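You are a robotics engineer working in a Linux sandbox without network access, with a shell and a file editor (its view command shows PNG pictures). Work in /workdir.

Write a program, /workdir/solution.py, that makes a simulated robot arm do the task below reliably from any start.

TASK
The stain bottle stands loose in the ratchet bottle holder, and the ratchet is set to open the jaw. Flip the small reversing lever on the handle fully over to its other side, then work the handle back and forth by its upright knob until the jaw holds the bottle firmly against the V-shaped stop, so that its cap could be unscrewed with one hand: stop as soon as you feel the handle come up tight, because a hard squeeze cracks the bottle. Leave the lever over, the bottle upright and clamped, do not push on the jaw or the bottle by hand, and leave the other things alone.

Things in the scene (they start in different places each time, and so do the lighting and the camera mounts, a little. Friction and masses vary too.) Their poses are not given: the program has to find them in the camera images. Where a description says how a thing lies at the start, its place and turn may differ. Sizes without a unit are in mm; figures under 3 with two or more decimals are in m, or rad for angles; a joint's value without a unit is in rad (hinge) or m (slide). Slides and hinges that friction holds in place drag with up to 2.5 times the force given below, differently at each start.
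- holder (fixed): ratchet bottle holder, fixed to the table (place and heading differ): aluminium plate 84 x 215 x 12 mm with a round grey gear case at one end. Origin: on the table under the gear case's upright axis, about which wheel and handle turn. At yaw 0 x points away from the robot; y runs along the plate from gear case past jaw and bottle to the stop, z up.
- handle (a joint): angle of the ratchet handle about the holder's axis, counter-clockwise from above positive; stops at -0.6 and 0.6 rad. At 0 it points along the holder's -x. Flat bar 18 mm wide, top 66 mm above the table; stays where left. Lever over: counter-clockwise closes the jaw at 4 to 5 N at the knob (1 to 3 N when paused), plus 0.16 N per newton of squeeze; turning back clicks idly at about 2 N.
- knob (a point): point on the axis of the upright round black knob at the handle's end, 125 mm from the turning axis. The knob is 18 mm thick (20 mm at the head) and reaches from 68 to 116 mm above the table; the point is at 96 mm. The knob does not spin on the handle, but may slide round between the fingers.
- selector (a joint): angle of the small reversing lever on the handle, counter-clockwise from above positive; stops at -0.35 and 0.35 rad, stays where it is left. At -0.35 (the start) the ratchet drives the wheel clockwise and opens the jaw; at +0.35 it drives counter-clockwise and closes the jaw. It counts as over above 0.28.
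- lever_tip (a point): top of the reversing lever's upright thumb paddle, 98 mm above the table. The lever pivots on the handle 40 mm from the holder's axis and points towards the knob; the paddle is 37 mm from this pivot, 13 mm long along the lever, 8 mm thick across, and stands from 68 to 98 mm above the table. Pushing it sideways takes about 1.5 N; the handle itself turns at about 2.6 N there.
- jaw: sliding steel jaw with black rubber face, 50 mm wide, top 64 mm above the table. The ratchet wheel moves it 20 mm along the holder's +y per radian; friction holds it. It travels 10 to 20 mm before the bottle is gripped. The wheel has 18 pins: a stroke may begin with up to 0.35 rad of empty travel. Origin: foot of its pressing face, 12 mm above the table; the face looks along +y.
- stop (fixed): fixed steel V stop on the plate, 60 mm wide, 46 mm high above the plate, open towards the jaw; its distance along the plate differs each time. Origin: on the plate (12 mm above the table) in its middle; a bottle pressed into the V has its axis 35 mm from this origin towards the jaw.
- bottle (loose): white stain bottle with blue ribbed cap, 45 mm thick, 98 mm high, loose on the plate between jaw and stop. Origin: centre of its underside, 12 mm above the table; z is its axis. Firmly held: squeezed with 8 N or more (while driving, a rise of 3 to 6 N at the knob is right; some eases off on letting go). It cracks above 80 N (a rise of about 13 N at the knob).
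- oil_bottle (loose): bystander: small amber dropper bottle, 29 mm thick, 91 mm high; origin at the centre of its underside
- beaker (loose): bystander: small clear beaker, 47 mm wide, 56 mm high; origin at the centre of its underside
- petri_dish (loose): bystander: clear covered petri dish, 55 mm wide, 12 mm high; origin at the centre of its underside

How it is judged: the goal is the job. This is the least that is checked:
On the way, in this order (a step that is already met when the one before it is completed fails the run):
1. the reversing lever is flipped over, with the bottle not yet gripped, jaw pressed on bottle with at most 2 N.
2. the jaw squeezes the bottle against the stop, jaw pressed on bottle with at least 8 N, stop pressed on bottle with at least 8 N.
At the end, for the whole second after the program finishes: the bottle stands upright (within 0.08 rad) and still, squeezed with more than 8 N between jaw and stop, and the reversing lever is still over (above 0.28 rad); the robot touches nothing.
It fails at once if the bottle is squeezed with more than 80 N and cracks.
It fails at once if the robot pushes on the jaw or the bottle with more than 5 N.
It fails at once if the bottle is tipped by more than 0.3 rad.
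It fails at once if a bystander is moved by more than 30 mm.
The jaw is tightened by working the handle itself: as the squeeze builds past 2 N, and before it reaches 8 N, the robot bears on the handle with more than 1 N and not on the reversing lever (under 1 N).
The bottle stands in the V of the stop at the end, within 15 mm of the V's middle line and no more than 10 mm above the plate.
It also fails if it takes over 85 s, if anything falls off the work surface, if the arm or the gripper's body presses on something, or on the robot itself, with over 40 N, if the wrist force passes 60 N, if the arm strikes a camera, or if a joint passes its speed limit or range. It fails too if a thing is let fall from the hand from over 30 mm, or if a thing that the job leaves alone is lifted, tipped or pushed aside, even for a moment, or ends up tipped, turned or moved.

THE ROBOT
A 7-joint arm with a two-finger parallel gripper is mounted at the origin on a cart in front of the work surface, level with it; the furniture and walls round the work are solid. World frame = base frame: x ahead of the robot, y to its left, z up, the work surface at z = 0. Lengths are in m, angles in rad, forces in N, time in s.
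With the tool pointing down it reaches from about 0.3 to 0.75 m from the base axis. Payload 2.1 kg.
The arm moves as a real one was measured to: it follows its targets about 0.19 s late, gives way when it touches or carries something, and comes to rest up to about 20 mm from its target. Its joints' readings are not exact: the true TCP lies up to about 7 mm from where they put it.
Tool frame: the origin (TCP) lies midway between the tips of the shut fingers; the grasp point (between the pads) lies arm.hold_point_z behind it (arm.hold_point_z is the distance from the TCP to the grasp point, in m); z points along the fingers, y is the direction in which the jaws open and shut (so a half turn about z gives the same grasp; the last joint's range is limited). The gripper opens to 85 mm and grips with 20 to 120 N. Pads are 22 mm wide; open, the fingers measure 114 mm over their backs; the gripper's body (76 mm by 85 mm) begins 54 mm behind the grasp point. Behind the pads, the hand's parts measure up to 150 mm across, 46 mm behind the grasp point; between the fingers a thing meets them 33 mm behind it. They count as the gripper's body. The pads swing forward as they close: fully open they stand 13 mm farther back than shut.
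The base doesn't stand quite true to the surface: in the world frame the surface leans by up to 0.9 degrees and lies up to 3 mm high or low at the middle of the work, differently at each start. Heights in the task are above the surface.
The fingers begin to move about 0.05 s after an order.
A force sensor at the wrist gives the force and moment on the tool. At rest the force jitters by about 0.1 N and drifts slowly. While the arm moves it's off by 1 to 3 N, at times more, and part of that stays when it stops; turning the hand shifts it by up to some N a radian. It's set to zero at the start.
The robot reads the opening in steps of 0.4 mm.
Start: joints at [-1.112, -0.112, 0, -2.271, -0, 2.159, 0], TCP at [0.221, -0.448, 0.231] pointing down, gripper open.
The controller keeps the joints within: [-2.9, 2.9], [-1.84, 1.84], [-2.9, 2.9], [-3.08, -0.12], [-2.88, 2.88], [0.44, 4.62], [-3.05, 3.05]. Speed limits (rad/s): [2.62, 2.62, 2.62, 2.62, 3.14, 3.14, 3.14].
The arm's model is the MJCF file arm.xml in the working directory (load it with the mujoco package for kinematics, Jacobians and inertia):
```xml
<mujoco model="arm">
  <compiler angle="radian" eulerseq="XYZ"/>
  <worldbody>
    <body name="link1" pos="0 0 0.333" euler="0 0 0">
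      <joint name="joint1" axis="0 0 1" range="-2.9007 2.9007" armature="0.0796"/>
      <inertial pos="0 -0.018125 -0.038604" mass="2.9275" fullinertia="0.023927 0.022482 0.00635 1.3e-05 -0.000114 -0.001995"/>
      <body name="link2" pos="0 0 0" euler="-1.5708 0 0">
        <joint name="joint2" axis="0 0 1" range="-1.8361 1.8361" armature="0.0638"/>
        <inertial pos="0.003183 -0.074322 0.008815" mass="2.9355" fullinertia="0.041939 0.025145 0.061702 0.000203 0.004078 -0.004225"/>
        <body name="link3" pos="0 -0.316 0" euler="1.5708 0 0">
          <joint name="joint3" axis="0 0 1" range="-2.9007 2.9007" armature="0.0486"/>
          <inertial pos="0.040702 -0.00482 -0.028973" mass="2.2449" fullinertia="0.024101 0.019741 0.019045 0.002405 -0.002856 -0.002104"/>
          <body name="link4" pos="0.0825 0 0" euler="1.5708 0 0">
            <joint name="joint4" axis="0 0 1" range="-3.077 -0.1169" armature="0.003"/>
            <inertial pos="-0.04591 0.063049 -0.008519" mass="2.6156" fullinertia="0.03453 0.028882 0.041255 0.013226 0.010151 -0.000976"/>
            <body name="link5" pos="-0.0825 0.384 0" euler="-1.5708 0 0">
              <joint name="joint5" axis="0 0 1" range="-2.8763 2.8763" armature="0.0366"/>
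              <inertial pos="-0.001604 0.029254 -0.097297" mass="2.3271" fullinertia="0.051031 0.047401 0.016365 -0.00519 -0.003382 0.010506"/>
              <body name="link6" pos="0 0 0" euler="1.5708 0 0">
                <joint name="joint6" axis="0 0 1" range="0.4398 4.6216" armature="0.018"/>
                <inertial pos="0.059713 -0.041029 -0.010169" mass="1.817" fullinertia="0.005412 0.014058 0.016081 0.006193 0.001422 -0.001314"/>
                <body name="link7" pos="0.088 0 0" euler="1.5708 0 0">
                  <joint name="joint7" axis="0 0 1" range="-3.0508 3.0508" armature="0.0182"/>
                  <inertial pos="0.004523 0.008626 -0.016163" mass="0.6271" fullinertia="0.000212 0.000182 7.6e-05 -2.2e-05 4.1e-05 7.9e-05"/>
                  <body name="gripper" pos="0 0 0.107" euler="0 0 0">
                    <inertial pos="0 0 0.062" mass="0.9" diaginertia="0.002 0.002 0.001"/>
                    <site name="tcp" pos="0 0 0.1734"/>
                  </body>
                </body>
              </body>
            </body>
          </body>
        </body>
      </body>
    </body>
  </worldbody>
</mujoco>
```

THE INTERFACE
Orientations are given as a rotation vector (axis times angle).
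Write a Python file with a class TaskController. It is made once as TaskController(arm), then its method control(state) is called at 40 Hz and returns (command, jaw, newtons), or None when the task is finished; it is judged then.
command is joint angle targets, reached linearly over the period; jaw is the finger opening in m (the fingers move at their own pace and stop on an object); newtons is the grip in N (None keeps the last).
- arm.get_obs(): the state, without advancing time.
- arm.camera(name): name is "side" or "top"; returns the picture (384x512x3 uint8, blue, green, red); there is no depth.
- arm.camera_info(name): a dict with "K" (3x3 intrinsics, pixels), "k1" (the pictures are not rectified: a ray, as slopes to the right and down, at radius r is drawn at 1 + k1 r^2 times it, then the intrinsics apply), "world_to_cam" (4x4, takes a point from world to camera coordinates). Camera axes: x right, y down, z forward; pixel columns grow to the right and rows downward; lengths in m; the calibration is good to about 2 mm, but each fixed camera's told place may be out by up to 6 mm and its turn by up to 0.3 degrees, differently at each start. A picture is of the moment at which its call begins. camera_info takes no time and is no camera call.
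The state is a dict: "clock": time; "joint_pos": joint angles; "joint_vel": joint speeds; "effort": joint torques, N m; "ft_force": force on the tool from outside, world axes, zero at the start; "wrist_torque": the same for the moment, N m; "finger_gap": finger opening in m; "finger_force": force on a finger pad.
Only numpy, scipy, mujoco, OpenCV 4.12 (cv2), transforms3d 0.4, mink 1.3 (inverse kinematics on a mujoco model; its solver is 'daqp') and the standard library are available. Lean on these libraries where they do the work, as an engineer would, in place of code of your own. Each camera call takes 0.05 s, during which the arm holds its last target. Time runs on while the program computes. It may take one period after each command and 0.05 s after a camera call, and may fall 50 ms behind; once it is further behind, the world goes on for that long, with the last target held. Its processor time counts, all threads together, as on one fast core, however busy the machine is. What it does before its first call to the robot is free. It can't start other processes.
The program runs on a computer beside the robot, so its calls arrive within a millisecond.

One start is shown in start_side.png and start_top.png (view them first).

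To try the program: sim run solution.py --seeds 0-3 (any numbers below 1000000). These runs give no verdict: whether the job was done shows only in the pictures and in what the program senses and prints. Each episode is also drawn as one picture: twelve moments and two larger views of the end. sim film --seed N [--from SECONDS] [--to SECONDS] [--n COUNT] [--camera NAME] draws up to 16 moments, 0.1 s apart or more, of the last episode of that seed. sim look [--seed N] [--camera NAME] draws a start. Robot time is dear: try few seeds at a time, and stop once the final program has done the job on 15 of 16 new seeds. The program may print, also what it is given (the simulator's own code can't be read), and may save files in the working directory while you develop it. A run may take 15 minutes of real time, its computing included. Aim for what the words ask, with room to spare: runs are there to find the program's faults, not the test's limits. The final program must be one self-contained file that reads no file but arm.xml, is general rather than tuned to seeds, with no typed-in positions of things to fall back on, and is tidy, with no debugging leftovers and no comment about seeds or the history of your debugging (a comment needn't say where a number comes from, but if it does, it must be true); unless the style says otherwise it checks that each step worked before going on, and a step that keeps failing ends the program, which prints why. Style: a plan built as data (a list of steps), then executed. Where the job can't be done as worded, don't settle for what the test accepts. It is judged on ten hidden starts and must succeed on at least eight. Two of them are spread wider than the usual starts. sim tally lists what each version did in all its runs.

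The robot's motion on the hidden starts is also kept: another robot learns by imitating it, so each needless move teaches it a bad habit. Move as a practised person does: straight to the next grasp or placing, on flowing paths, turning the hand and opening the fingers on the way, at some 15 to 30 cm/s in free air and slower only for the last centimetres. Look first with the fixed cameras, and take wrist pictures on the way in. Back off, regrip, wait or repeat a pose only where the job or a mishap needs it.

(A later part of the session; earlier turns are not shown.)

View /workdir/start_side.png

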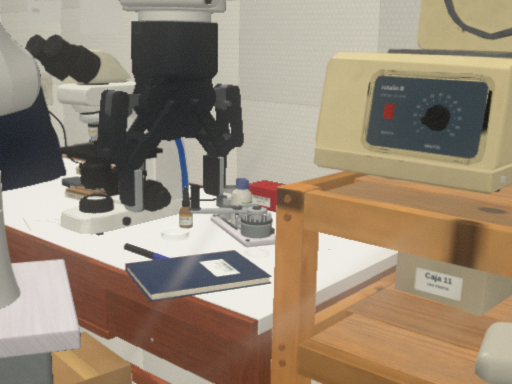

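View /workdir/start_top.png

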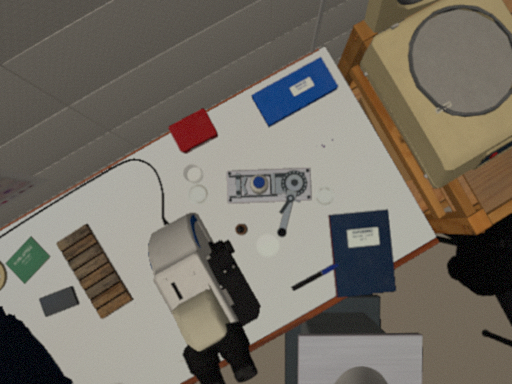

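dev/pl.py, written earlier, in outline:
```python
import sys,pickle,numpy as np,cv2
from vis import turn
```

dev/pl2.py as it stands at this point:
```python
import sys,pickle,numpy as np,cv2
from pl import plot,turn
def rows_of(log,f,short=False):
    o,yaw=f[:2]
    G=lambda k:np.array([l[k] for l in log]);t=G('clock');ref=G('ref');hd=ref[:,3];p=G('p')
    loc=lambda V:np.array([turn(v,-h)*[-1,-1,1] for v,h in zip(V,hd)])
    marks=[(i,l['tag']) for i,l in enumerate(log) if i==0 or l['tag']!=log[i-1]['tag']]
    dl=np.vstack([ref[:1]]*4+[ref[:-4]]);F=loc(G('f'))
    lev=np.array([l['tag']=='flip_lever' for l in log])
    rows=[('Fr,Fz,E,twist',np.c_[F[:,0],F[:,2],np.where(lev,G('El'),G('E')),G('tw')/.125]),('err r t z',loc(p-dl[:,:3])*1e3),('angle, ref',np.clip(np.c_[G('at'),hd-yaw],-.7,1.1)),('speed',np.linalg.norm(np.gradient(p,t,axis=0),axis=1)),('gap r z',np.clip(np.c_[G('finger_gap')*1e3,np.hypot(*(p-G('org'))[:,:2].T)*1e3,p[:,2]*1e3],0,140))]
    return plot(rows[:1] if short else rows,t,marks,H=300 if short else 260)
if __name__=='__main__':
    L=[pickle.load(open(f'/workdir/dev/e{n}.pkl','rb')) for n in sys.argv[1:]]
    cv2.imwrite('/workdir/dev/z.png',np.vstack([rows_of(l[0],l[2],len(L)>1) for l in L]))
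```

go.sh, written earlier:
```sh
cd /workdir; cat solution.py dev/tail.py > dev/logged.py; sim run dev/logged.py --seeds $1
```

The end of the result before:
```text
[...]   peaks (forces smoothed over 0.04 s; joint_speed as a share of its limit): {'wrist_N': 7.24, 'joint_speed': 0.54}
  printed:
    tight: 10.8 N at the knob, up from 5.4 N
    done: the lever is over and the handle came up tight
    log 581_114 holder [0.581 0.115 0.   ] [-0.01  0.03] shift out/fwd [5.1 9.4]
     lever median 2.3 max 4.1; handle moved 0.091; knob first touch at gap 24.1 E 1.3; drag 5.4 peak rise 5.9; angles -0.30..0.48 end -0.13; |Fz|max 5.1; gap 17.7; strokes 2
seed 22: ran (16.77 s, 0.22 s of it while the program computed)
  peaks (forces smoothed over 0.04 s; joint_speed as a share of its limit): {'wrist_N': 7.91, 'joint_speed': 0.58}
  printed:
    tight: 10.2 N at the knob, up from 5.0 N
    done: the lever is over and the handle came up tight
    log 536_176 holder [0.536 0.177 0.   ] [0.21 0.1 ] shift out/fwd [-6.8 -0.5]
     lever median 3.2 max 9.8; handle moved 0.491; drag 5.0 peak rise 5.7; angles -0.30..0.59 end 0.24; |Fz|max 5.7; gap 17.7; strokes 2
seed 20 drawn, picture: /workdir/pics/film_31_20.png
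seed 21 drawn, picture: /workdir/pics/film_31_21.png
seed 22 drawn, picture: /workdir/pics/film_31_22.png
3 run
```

```bash
cd /workdir/dev; cat > lv3.py <<'E'
import sys,pickle,numpy as np,cv2
from pl import plot,turn
out=[]
for n in sys.argv[1:]:
    log,pics,f=pickle.load(open(f'e{n}.pkl','rb'));o,yaw,h0=f
    L=[l for l in log if l['tag']=='flip_lever'];t=np.array([l['clock'] for l in L]);R=[]
    for l in L:
        hd=l['ref'][3];pad=l['p']-.025*turn((0,-1,0),hd);d=o-pad;a=np.arctan2(d[1],d[0]);F=turn(l['f'],-a)
        R.append([-F[0],F[1],l['El'],(a-yaw-h0[2])*10])
    out.append(plot([(n+' Fr Ft(handle) square angle*10',R)],t,[],W=950,H=420))
cv2.imwrite('z.png',np.vstack([np.hstack(out[i:i+2]) for i in range(0,len(out),2)]))
E
python lv3.py 536_176 575_181 606_24 581_114 620_111 548_28; cd ..; sim film --seed 22 --from 4.4 --to 7.6 --n 9 --camera top
```

View /workdir/dev/z.png

```text
picture: /workdir/pics/part_1_22.png
```

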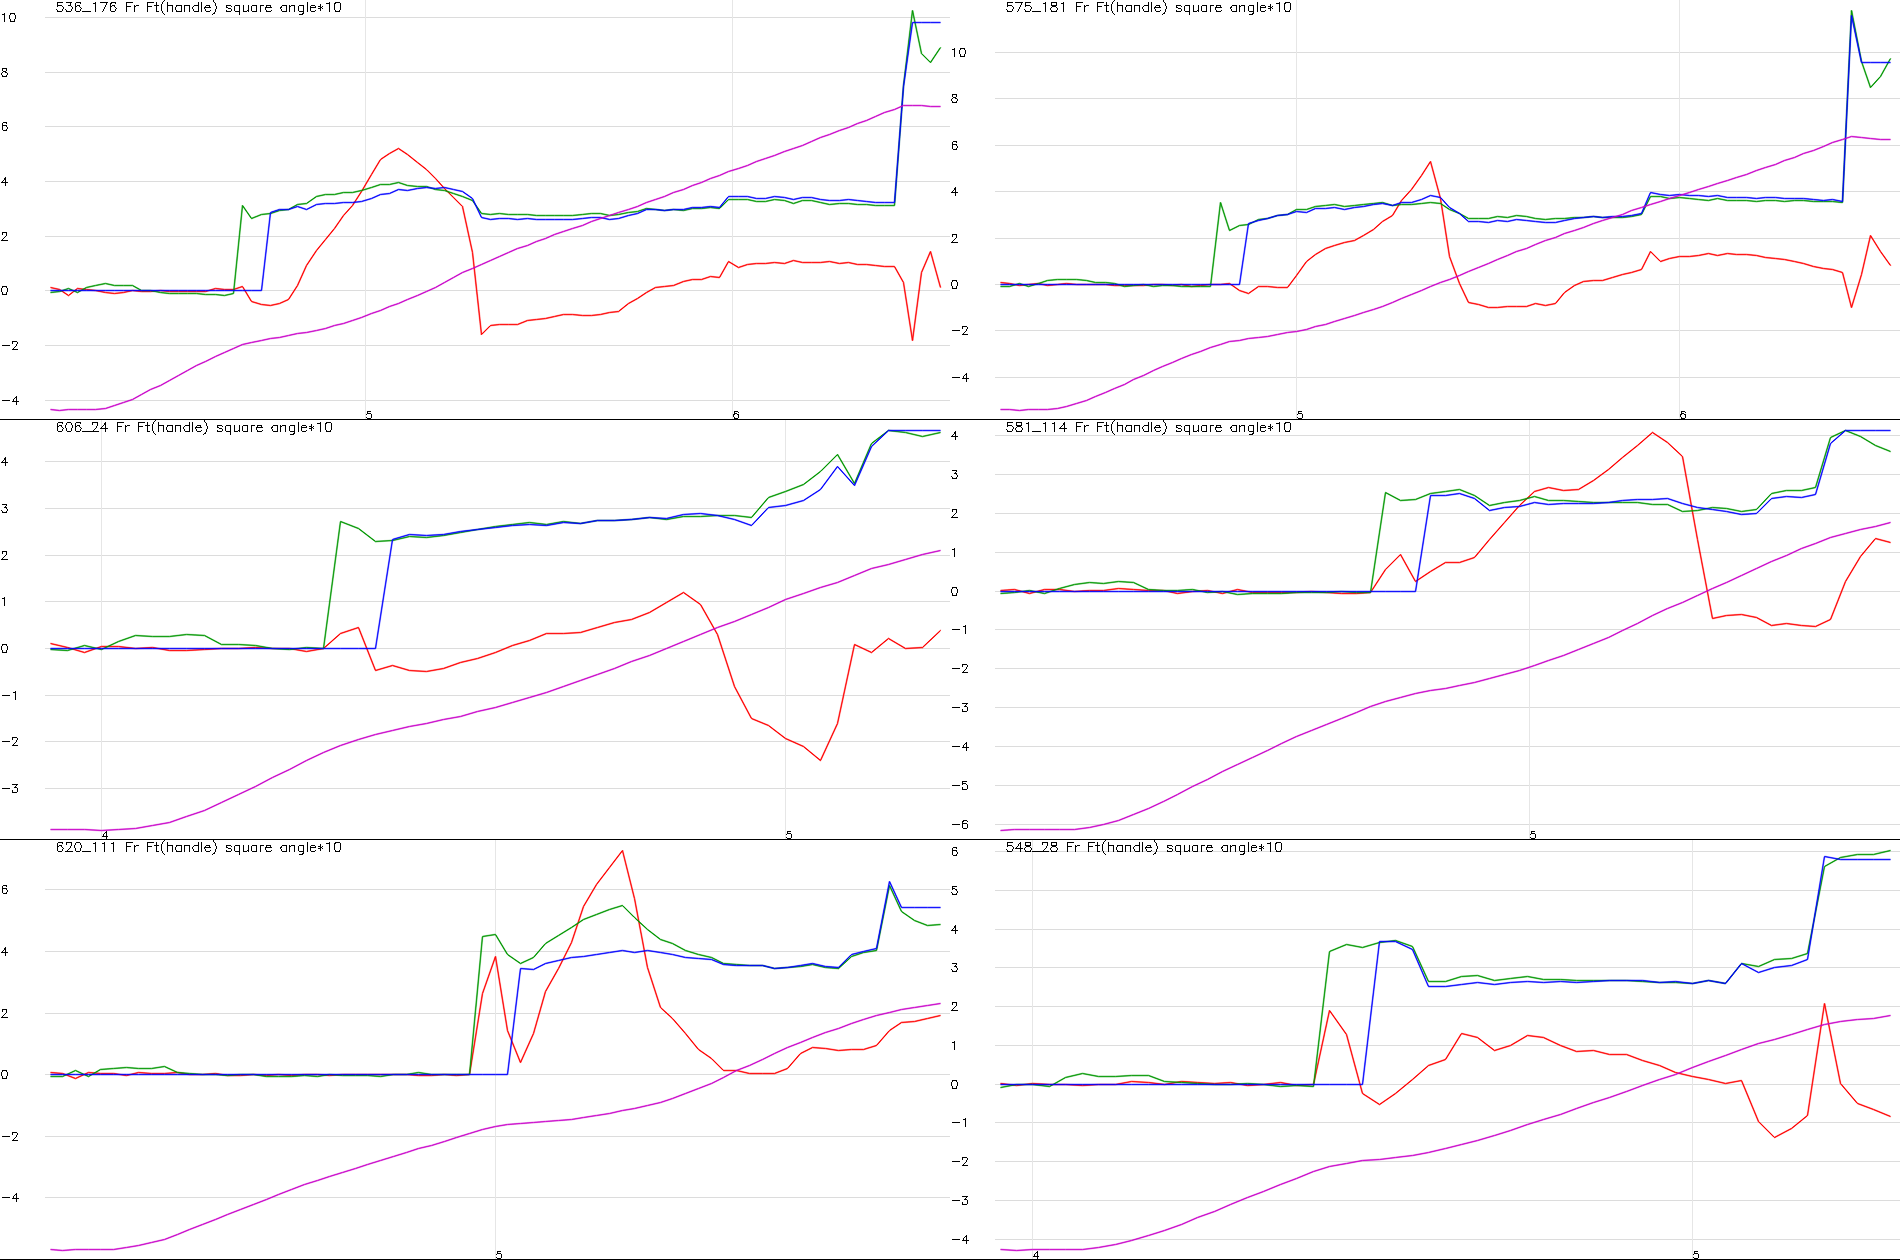

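```bash
cd /workdir; sim run solution.py --seeds 1000-1003; sim run solution.py --seeds 1004-1007
```

```text
seed 1000: ran (13.42 s, 0.22 s of it while the program computed)
  peaks (forces smoothed over 0.04 s; joint_speed as a share of its limit): {'wrist_N': 7.62, 'joint_speed': 0.53}
  printed:
    tight: 11.0 N at the knob, up from 5.8 N
    done: the lever is over and the handle came up tight
seed 1001: ran (8.52 s, 0.23 s of it while the program computed)
  peaks (forces smoothed over 0.04 s; joint_speed as a share of its limit): {'wrist_N': 38.83, 'joint_speed': 0.35}
  printed:
    trying again to take the knob: the fingers ran into something
    trying again to take the knob: the fingers ran into something
    giving up: could not take the knob: the fingers ran into something
seed 1002: ran (13.46 s, 0.23 s of it while the program computed)
  peaks (forces smoothed over 0.04 s; joint_speed as a share of its limit): {'wrist_N': 9.05, 'joint_speed': 0.54}
  printed:
    tight: 11.9 N at the knob, up from 6.4 N
    done: the lever is over and the handle came up tight
seed 1003: ran (15.92 s, 0.22 s of it while the program computed)
  peaks (forces smoothed over 0.04 s; joint_speed as a share of its limit): {'wrist_N': 8.59, 'joint_speed': 0.6}
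  printed:
    tight: 11.5 N at the knob, up from 6.4 N
    done: the lever is over and the handle came up tight
seed 1000 drawn, picture: /workdir/pics/film_35_1000.png
seed 1001 drawn, picture: /workdir/pics/film_35_1001.png
seed 1002 drawn, picture: /workdir/pics/film_35_1002.png
seed 1003 drawn, picture: /workdir/pics/film_35_1003.png
4 run
seed 1004: ran (13.54 s, 0.22 s of it while the program computed)
  peaks (forces smoothed over 0.04 s; joint_speed as a share of its limit): {'wrist_N': 10.09, 'joint_speed': 0.52}
  printed:
    tight: 10.6 N at the knob, up from 5.7 N
    done: the lever is over and the handle came up tight
seed 1005: ran (16.0 s, 0.23 s of it while the program computed)
  peaks (forces smoothed over 0.04 s; joint_speed as a share of its limit): {'wrist_N': 8.61, 'joint_speed': 0.59}
  printed:
    tight: 11.6 N at the knob, up from 6.8 N
    done: the lever is over and the handle came up tight
seed 1006: ran (13.42 s, 0.23 s of it while the program computed)
  peaks (forces smoothed over 0.04 s; joint_speed as a share of its limit): {'wrist_N': 7.17, 'joint_speed': 0.57}
  printed:
    tight: 10.1 N at the knob, up from 4.7 N
    done: the lever is over and the handle came up tight
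seed 1007: ran (15.42 s, 0.23 s of it while the program computed)
  peaks (forces smoothed over 0.04 s; joint_speed as a share of its limit): {'wrist_N': 8.3, 'joint_speed': 0.6}
  printed:
    tight: 10.5 N at the knob, up from 6.4 N
    done: the lever is over and the handle came up tight
seed 1004 drawn, picture: /workdir/pics/film_39_1004.png
seed 1005 drawn, picture: /workdir/pics/film_39_1005.png
seed 1006 drawn, picture: /workdir/pics/film_39_1006.png
seed 1007 drawn, picture: /workdir/pics/film_39_1007.png
4 run
```

```bash
cd /workdir; sh dev/go.sh 1001; n=$(ls -t dev/e*.pkl | head -1 | sed 's/dev\/e//;s/.pkl//'); cd dev; python pl2.py $n; cd ..; sim film --seed 1001 --from 4 --to 7 --n 9 --camera side
```

View /workdir/dev/z.png

View /workdir/pics/film_35_1001.png

```text
seed 1001: ran (8.62 s, 0.23 s of it while the program computed)
  peaks (forces smoothed over 0.04 s; joint_speed as a share of its limit): {'wrist_N': 38.83, 'joint_speed': 0.35}
  printed:
    trying again to take the knob: the fingers ran into something
    trying again to take the knob: the fingers ran into something
    giving up: could not take the knob: the fingers ran into something
    log 663_28 holder [0.663 0.028 0.   ] [0.27 0.15] shift out/fwd [-16.4  -0.7]
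     lever median 4.3 max 6.9; handle moved 0.097
seed 1001 drawn, picture: /workdir/pics/film_40_1001.png
1 run
picture: /workdir/pics/part_2_1001.png
```

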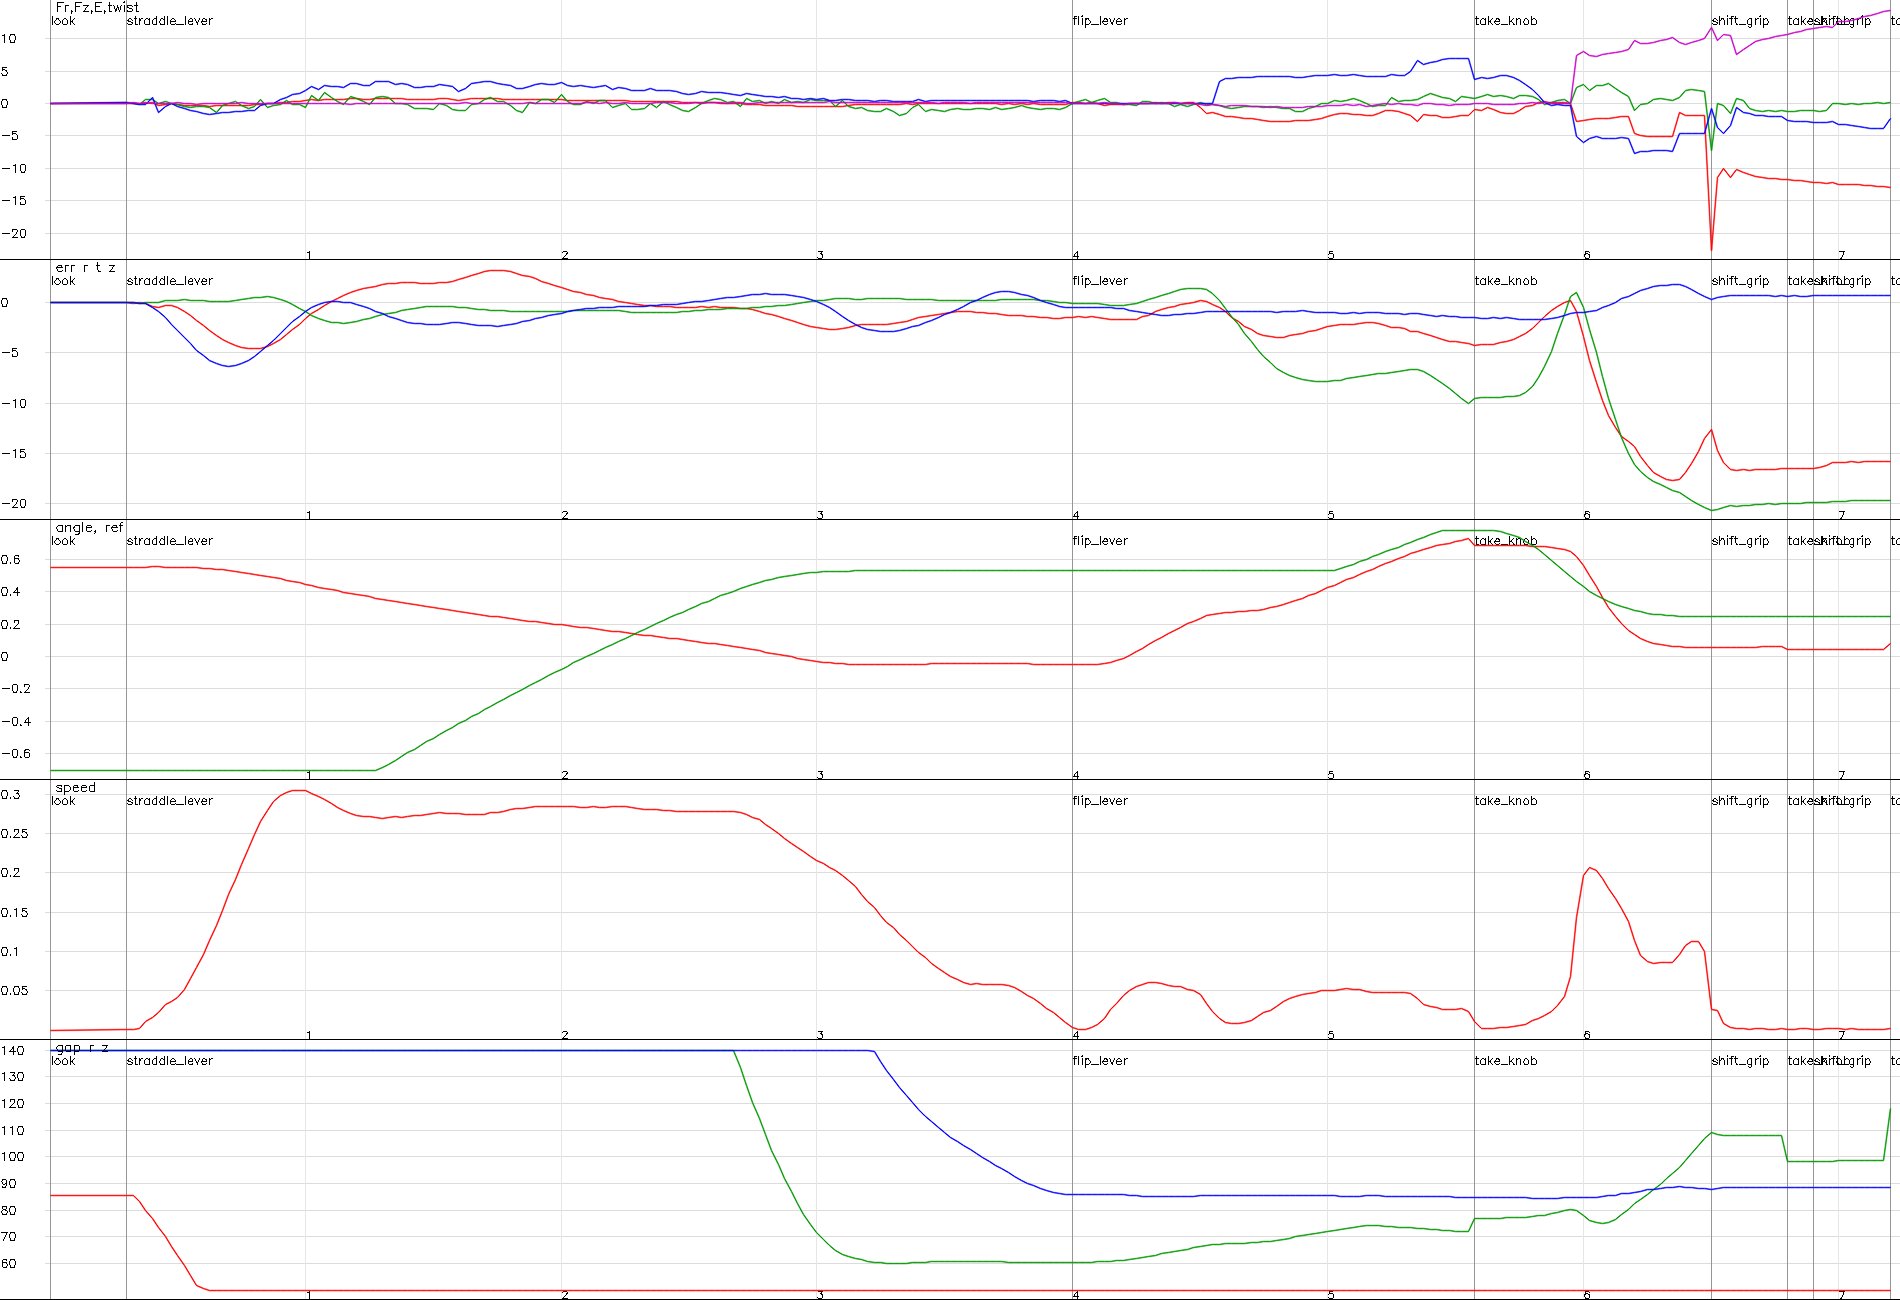

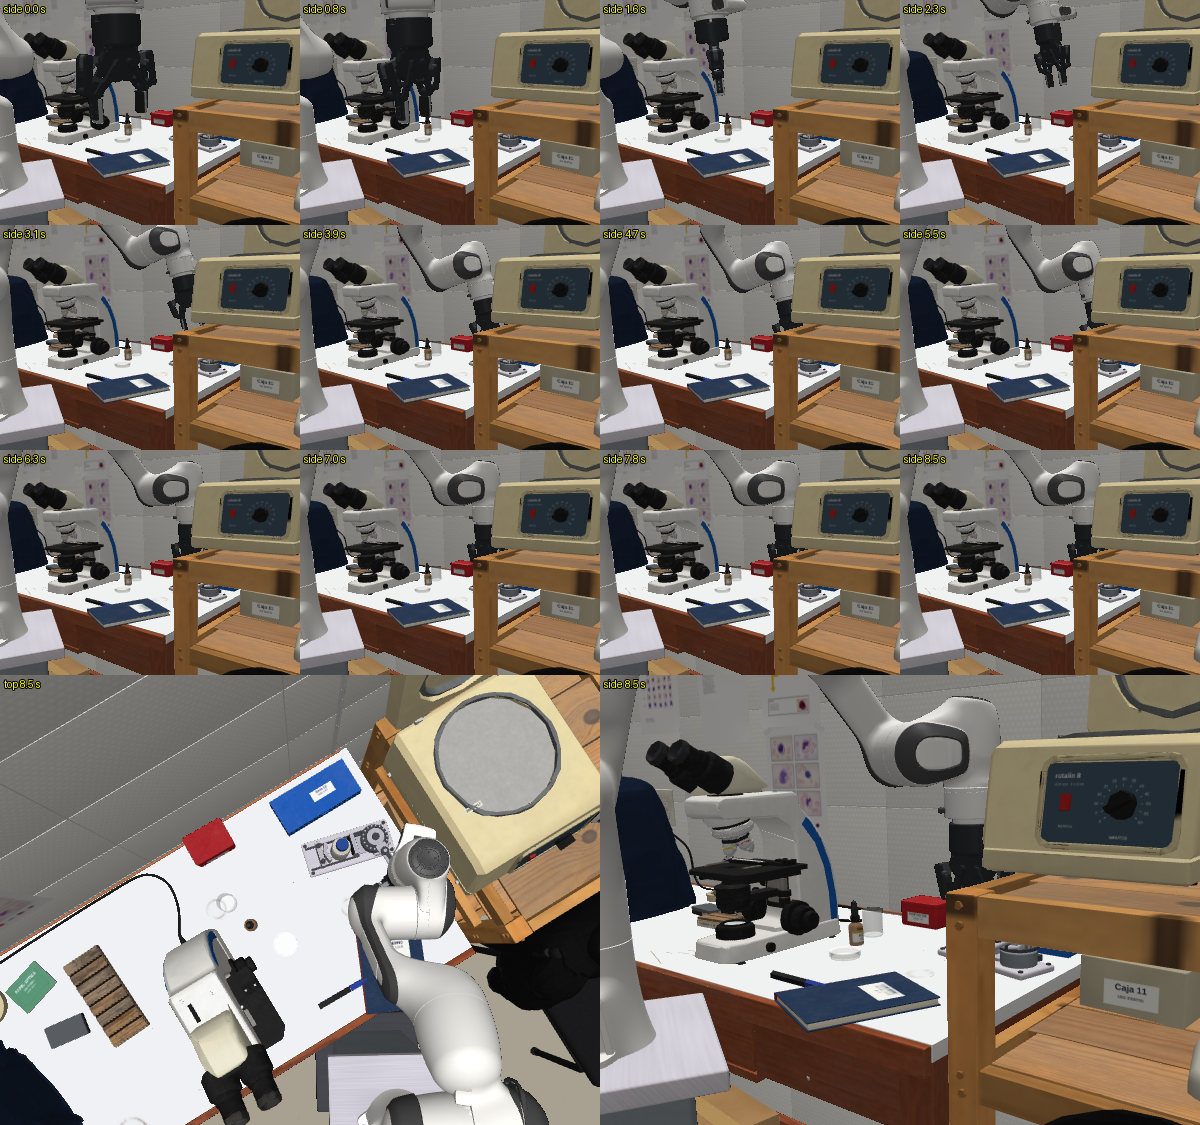

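```bash
cd /workdir/dev; cat > wall.py <<'E'
import pickle,glob,numpy as np,mujoco
from pl import turn
m=mujoco.MjModel.from_xml_path('../arm.xml');d=mujoco.MjData(m);n=np.array([-.5,.87,0])
def bump(l):
    d.qpos[:]=l['joint_pos'];mujoco.mj_kinematics(m,d);R=d.site_xmat[0].reshape(3,3)
    P=[l['p']+R@(turn((.085,v,0),.75)+[0,0,-.21]) for v in(-.029,.029)];return min(p@n for p in P),R[:,2]@n,np.arctan2(R[1,0],R[0,0])
log=pickle.load(open('e663_28.pkl','rb'))[0]
for l in log[::2]:
    if 5.4<l['clock']<6.7: print(round(l['clock'],2),np.round([*bump(l),l['p']@n,l['tw']],3),l['ft_force'].round(1))
for f in glob.glob('e*_*.pkl'):
    print(f,round(min(bump(l)[0] for l in pickle.load(open(f,'rb'))[0] if l['p'][0]>.45),3))
E
python wall.py
```

```text
5.42 [-0.336 -0.251  0.963 -0.337 -0.015] [-4.6  3.5  1. ]
5.47 [-0.335 -0.25   0.993 -0.338 -0.038] [-4.8  3.7  0.6]
5.53 [-0.334 -0.249  1.023 -0.339 -0.027] [-5.2  3.7  0.8]
5.58 [-0.333 -0.248  1.047 -0.34   0.005] [-3.2  2.3  0.8]
5.62 [-0.333 -0.248  1.048 -0.34   0.004] [-4.7  2.7  1.1]
5.67 [-0.333 -0.248  1.048 -0.34  -0.014] [-4.7  3.3  1. ]
5.72 [-0.334 -0.247  1.046 -0.34  -0.016] [-4.6  3.3  0.6]
5.78 [-0.335 -0.243  1.039 -0.34   0.009] [-3.9  2.5  0.8]
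5.83 [-0.338 -0.235  1.02  -0.34   0.008] [-2.6  0.7  0.1]
5.88 [-0.344 -0.221  0.986 -0.34   0.017] [-1.7  0.5 -0.7]
5.92 [-0.352 -0.2    0.935 -0.34   0.009] [-0.7 -0.7  0.2]
5.97 [-0.358 -0.174  0.887 -0.336  0.933] [-3.6 11.9  0.8]
6.03 [-0.359 -0.14   0.831 -0.327  0.927] [-3.9 12.   0.3]
6.08 [-0.36  -0.106  0.771 -0.316  0.951] [-3.  14.3  1.3]
6.12 [-0.361 -0.076  0.714 -0.308  0.988] [-3.7 14.4  1.2]
6.17 [-0.362 -0.052  0.667 -0.301  1.042] [-4.2 15.9  0.1]
6.22 [-0.363 -0.037  0.633 -0.296  1.153] [-1.4 16.3 -1.1]
6.28 [-0.363 -0.026  0.608 -0.293  1.183] [-2.  17.1 -0.1]
6.33 [-0.363 -0.019  0.591 -0.291  1.24 ] [-2.8 18.5 -0.1]
6.38 [-0.364 -0.014  0.58  -0.29   1.18 ] [-6.2 19.1  0.4]
6.42 [-0.364 -0.008  0.571 -0.288  1.173] [-6.8 19.3  1.7]
6.47 [-0.364 -0.004  0.564 -0.287  1.246] [-8.5 20.8  1.4]
6.53 [-0.364 -0.003  0.558 -0.287  1.209] [-1.1 21.9 -0.4]
6.58 [-0.364 -0.005  0.555 -0.287  1.304] [-1.5 24.2 -2. ]
6.62 [-0.364 -0.005  0.555 -0.287  1.034] [-5.2 23.7 -0.1]
6.67 [-0.364 -0.005  0.555 -0.287  1.192] [-3.8 25.3 -1.6]
e663_28.pkl -0.365
e575_181.pkl -0.23
e536_176.pkl -0.214
e570_89.pkl -0.291
e548_28.pkl -0.288
e557_116.pkl -0.293
e606_24.pkl -0.351
e620_111.pkl -0.322
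e581_114.pkl -0.276
e613_116.pkl -0.313
e580_49.pkl -0.31
e626_55.pkl -0.341
```

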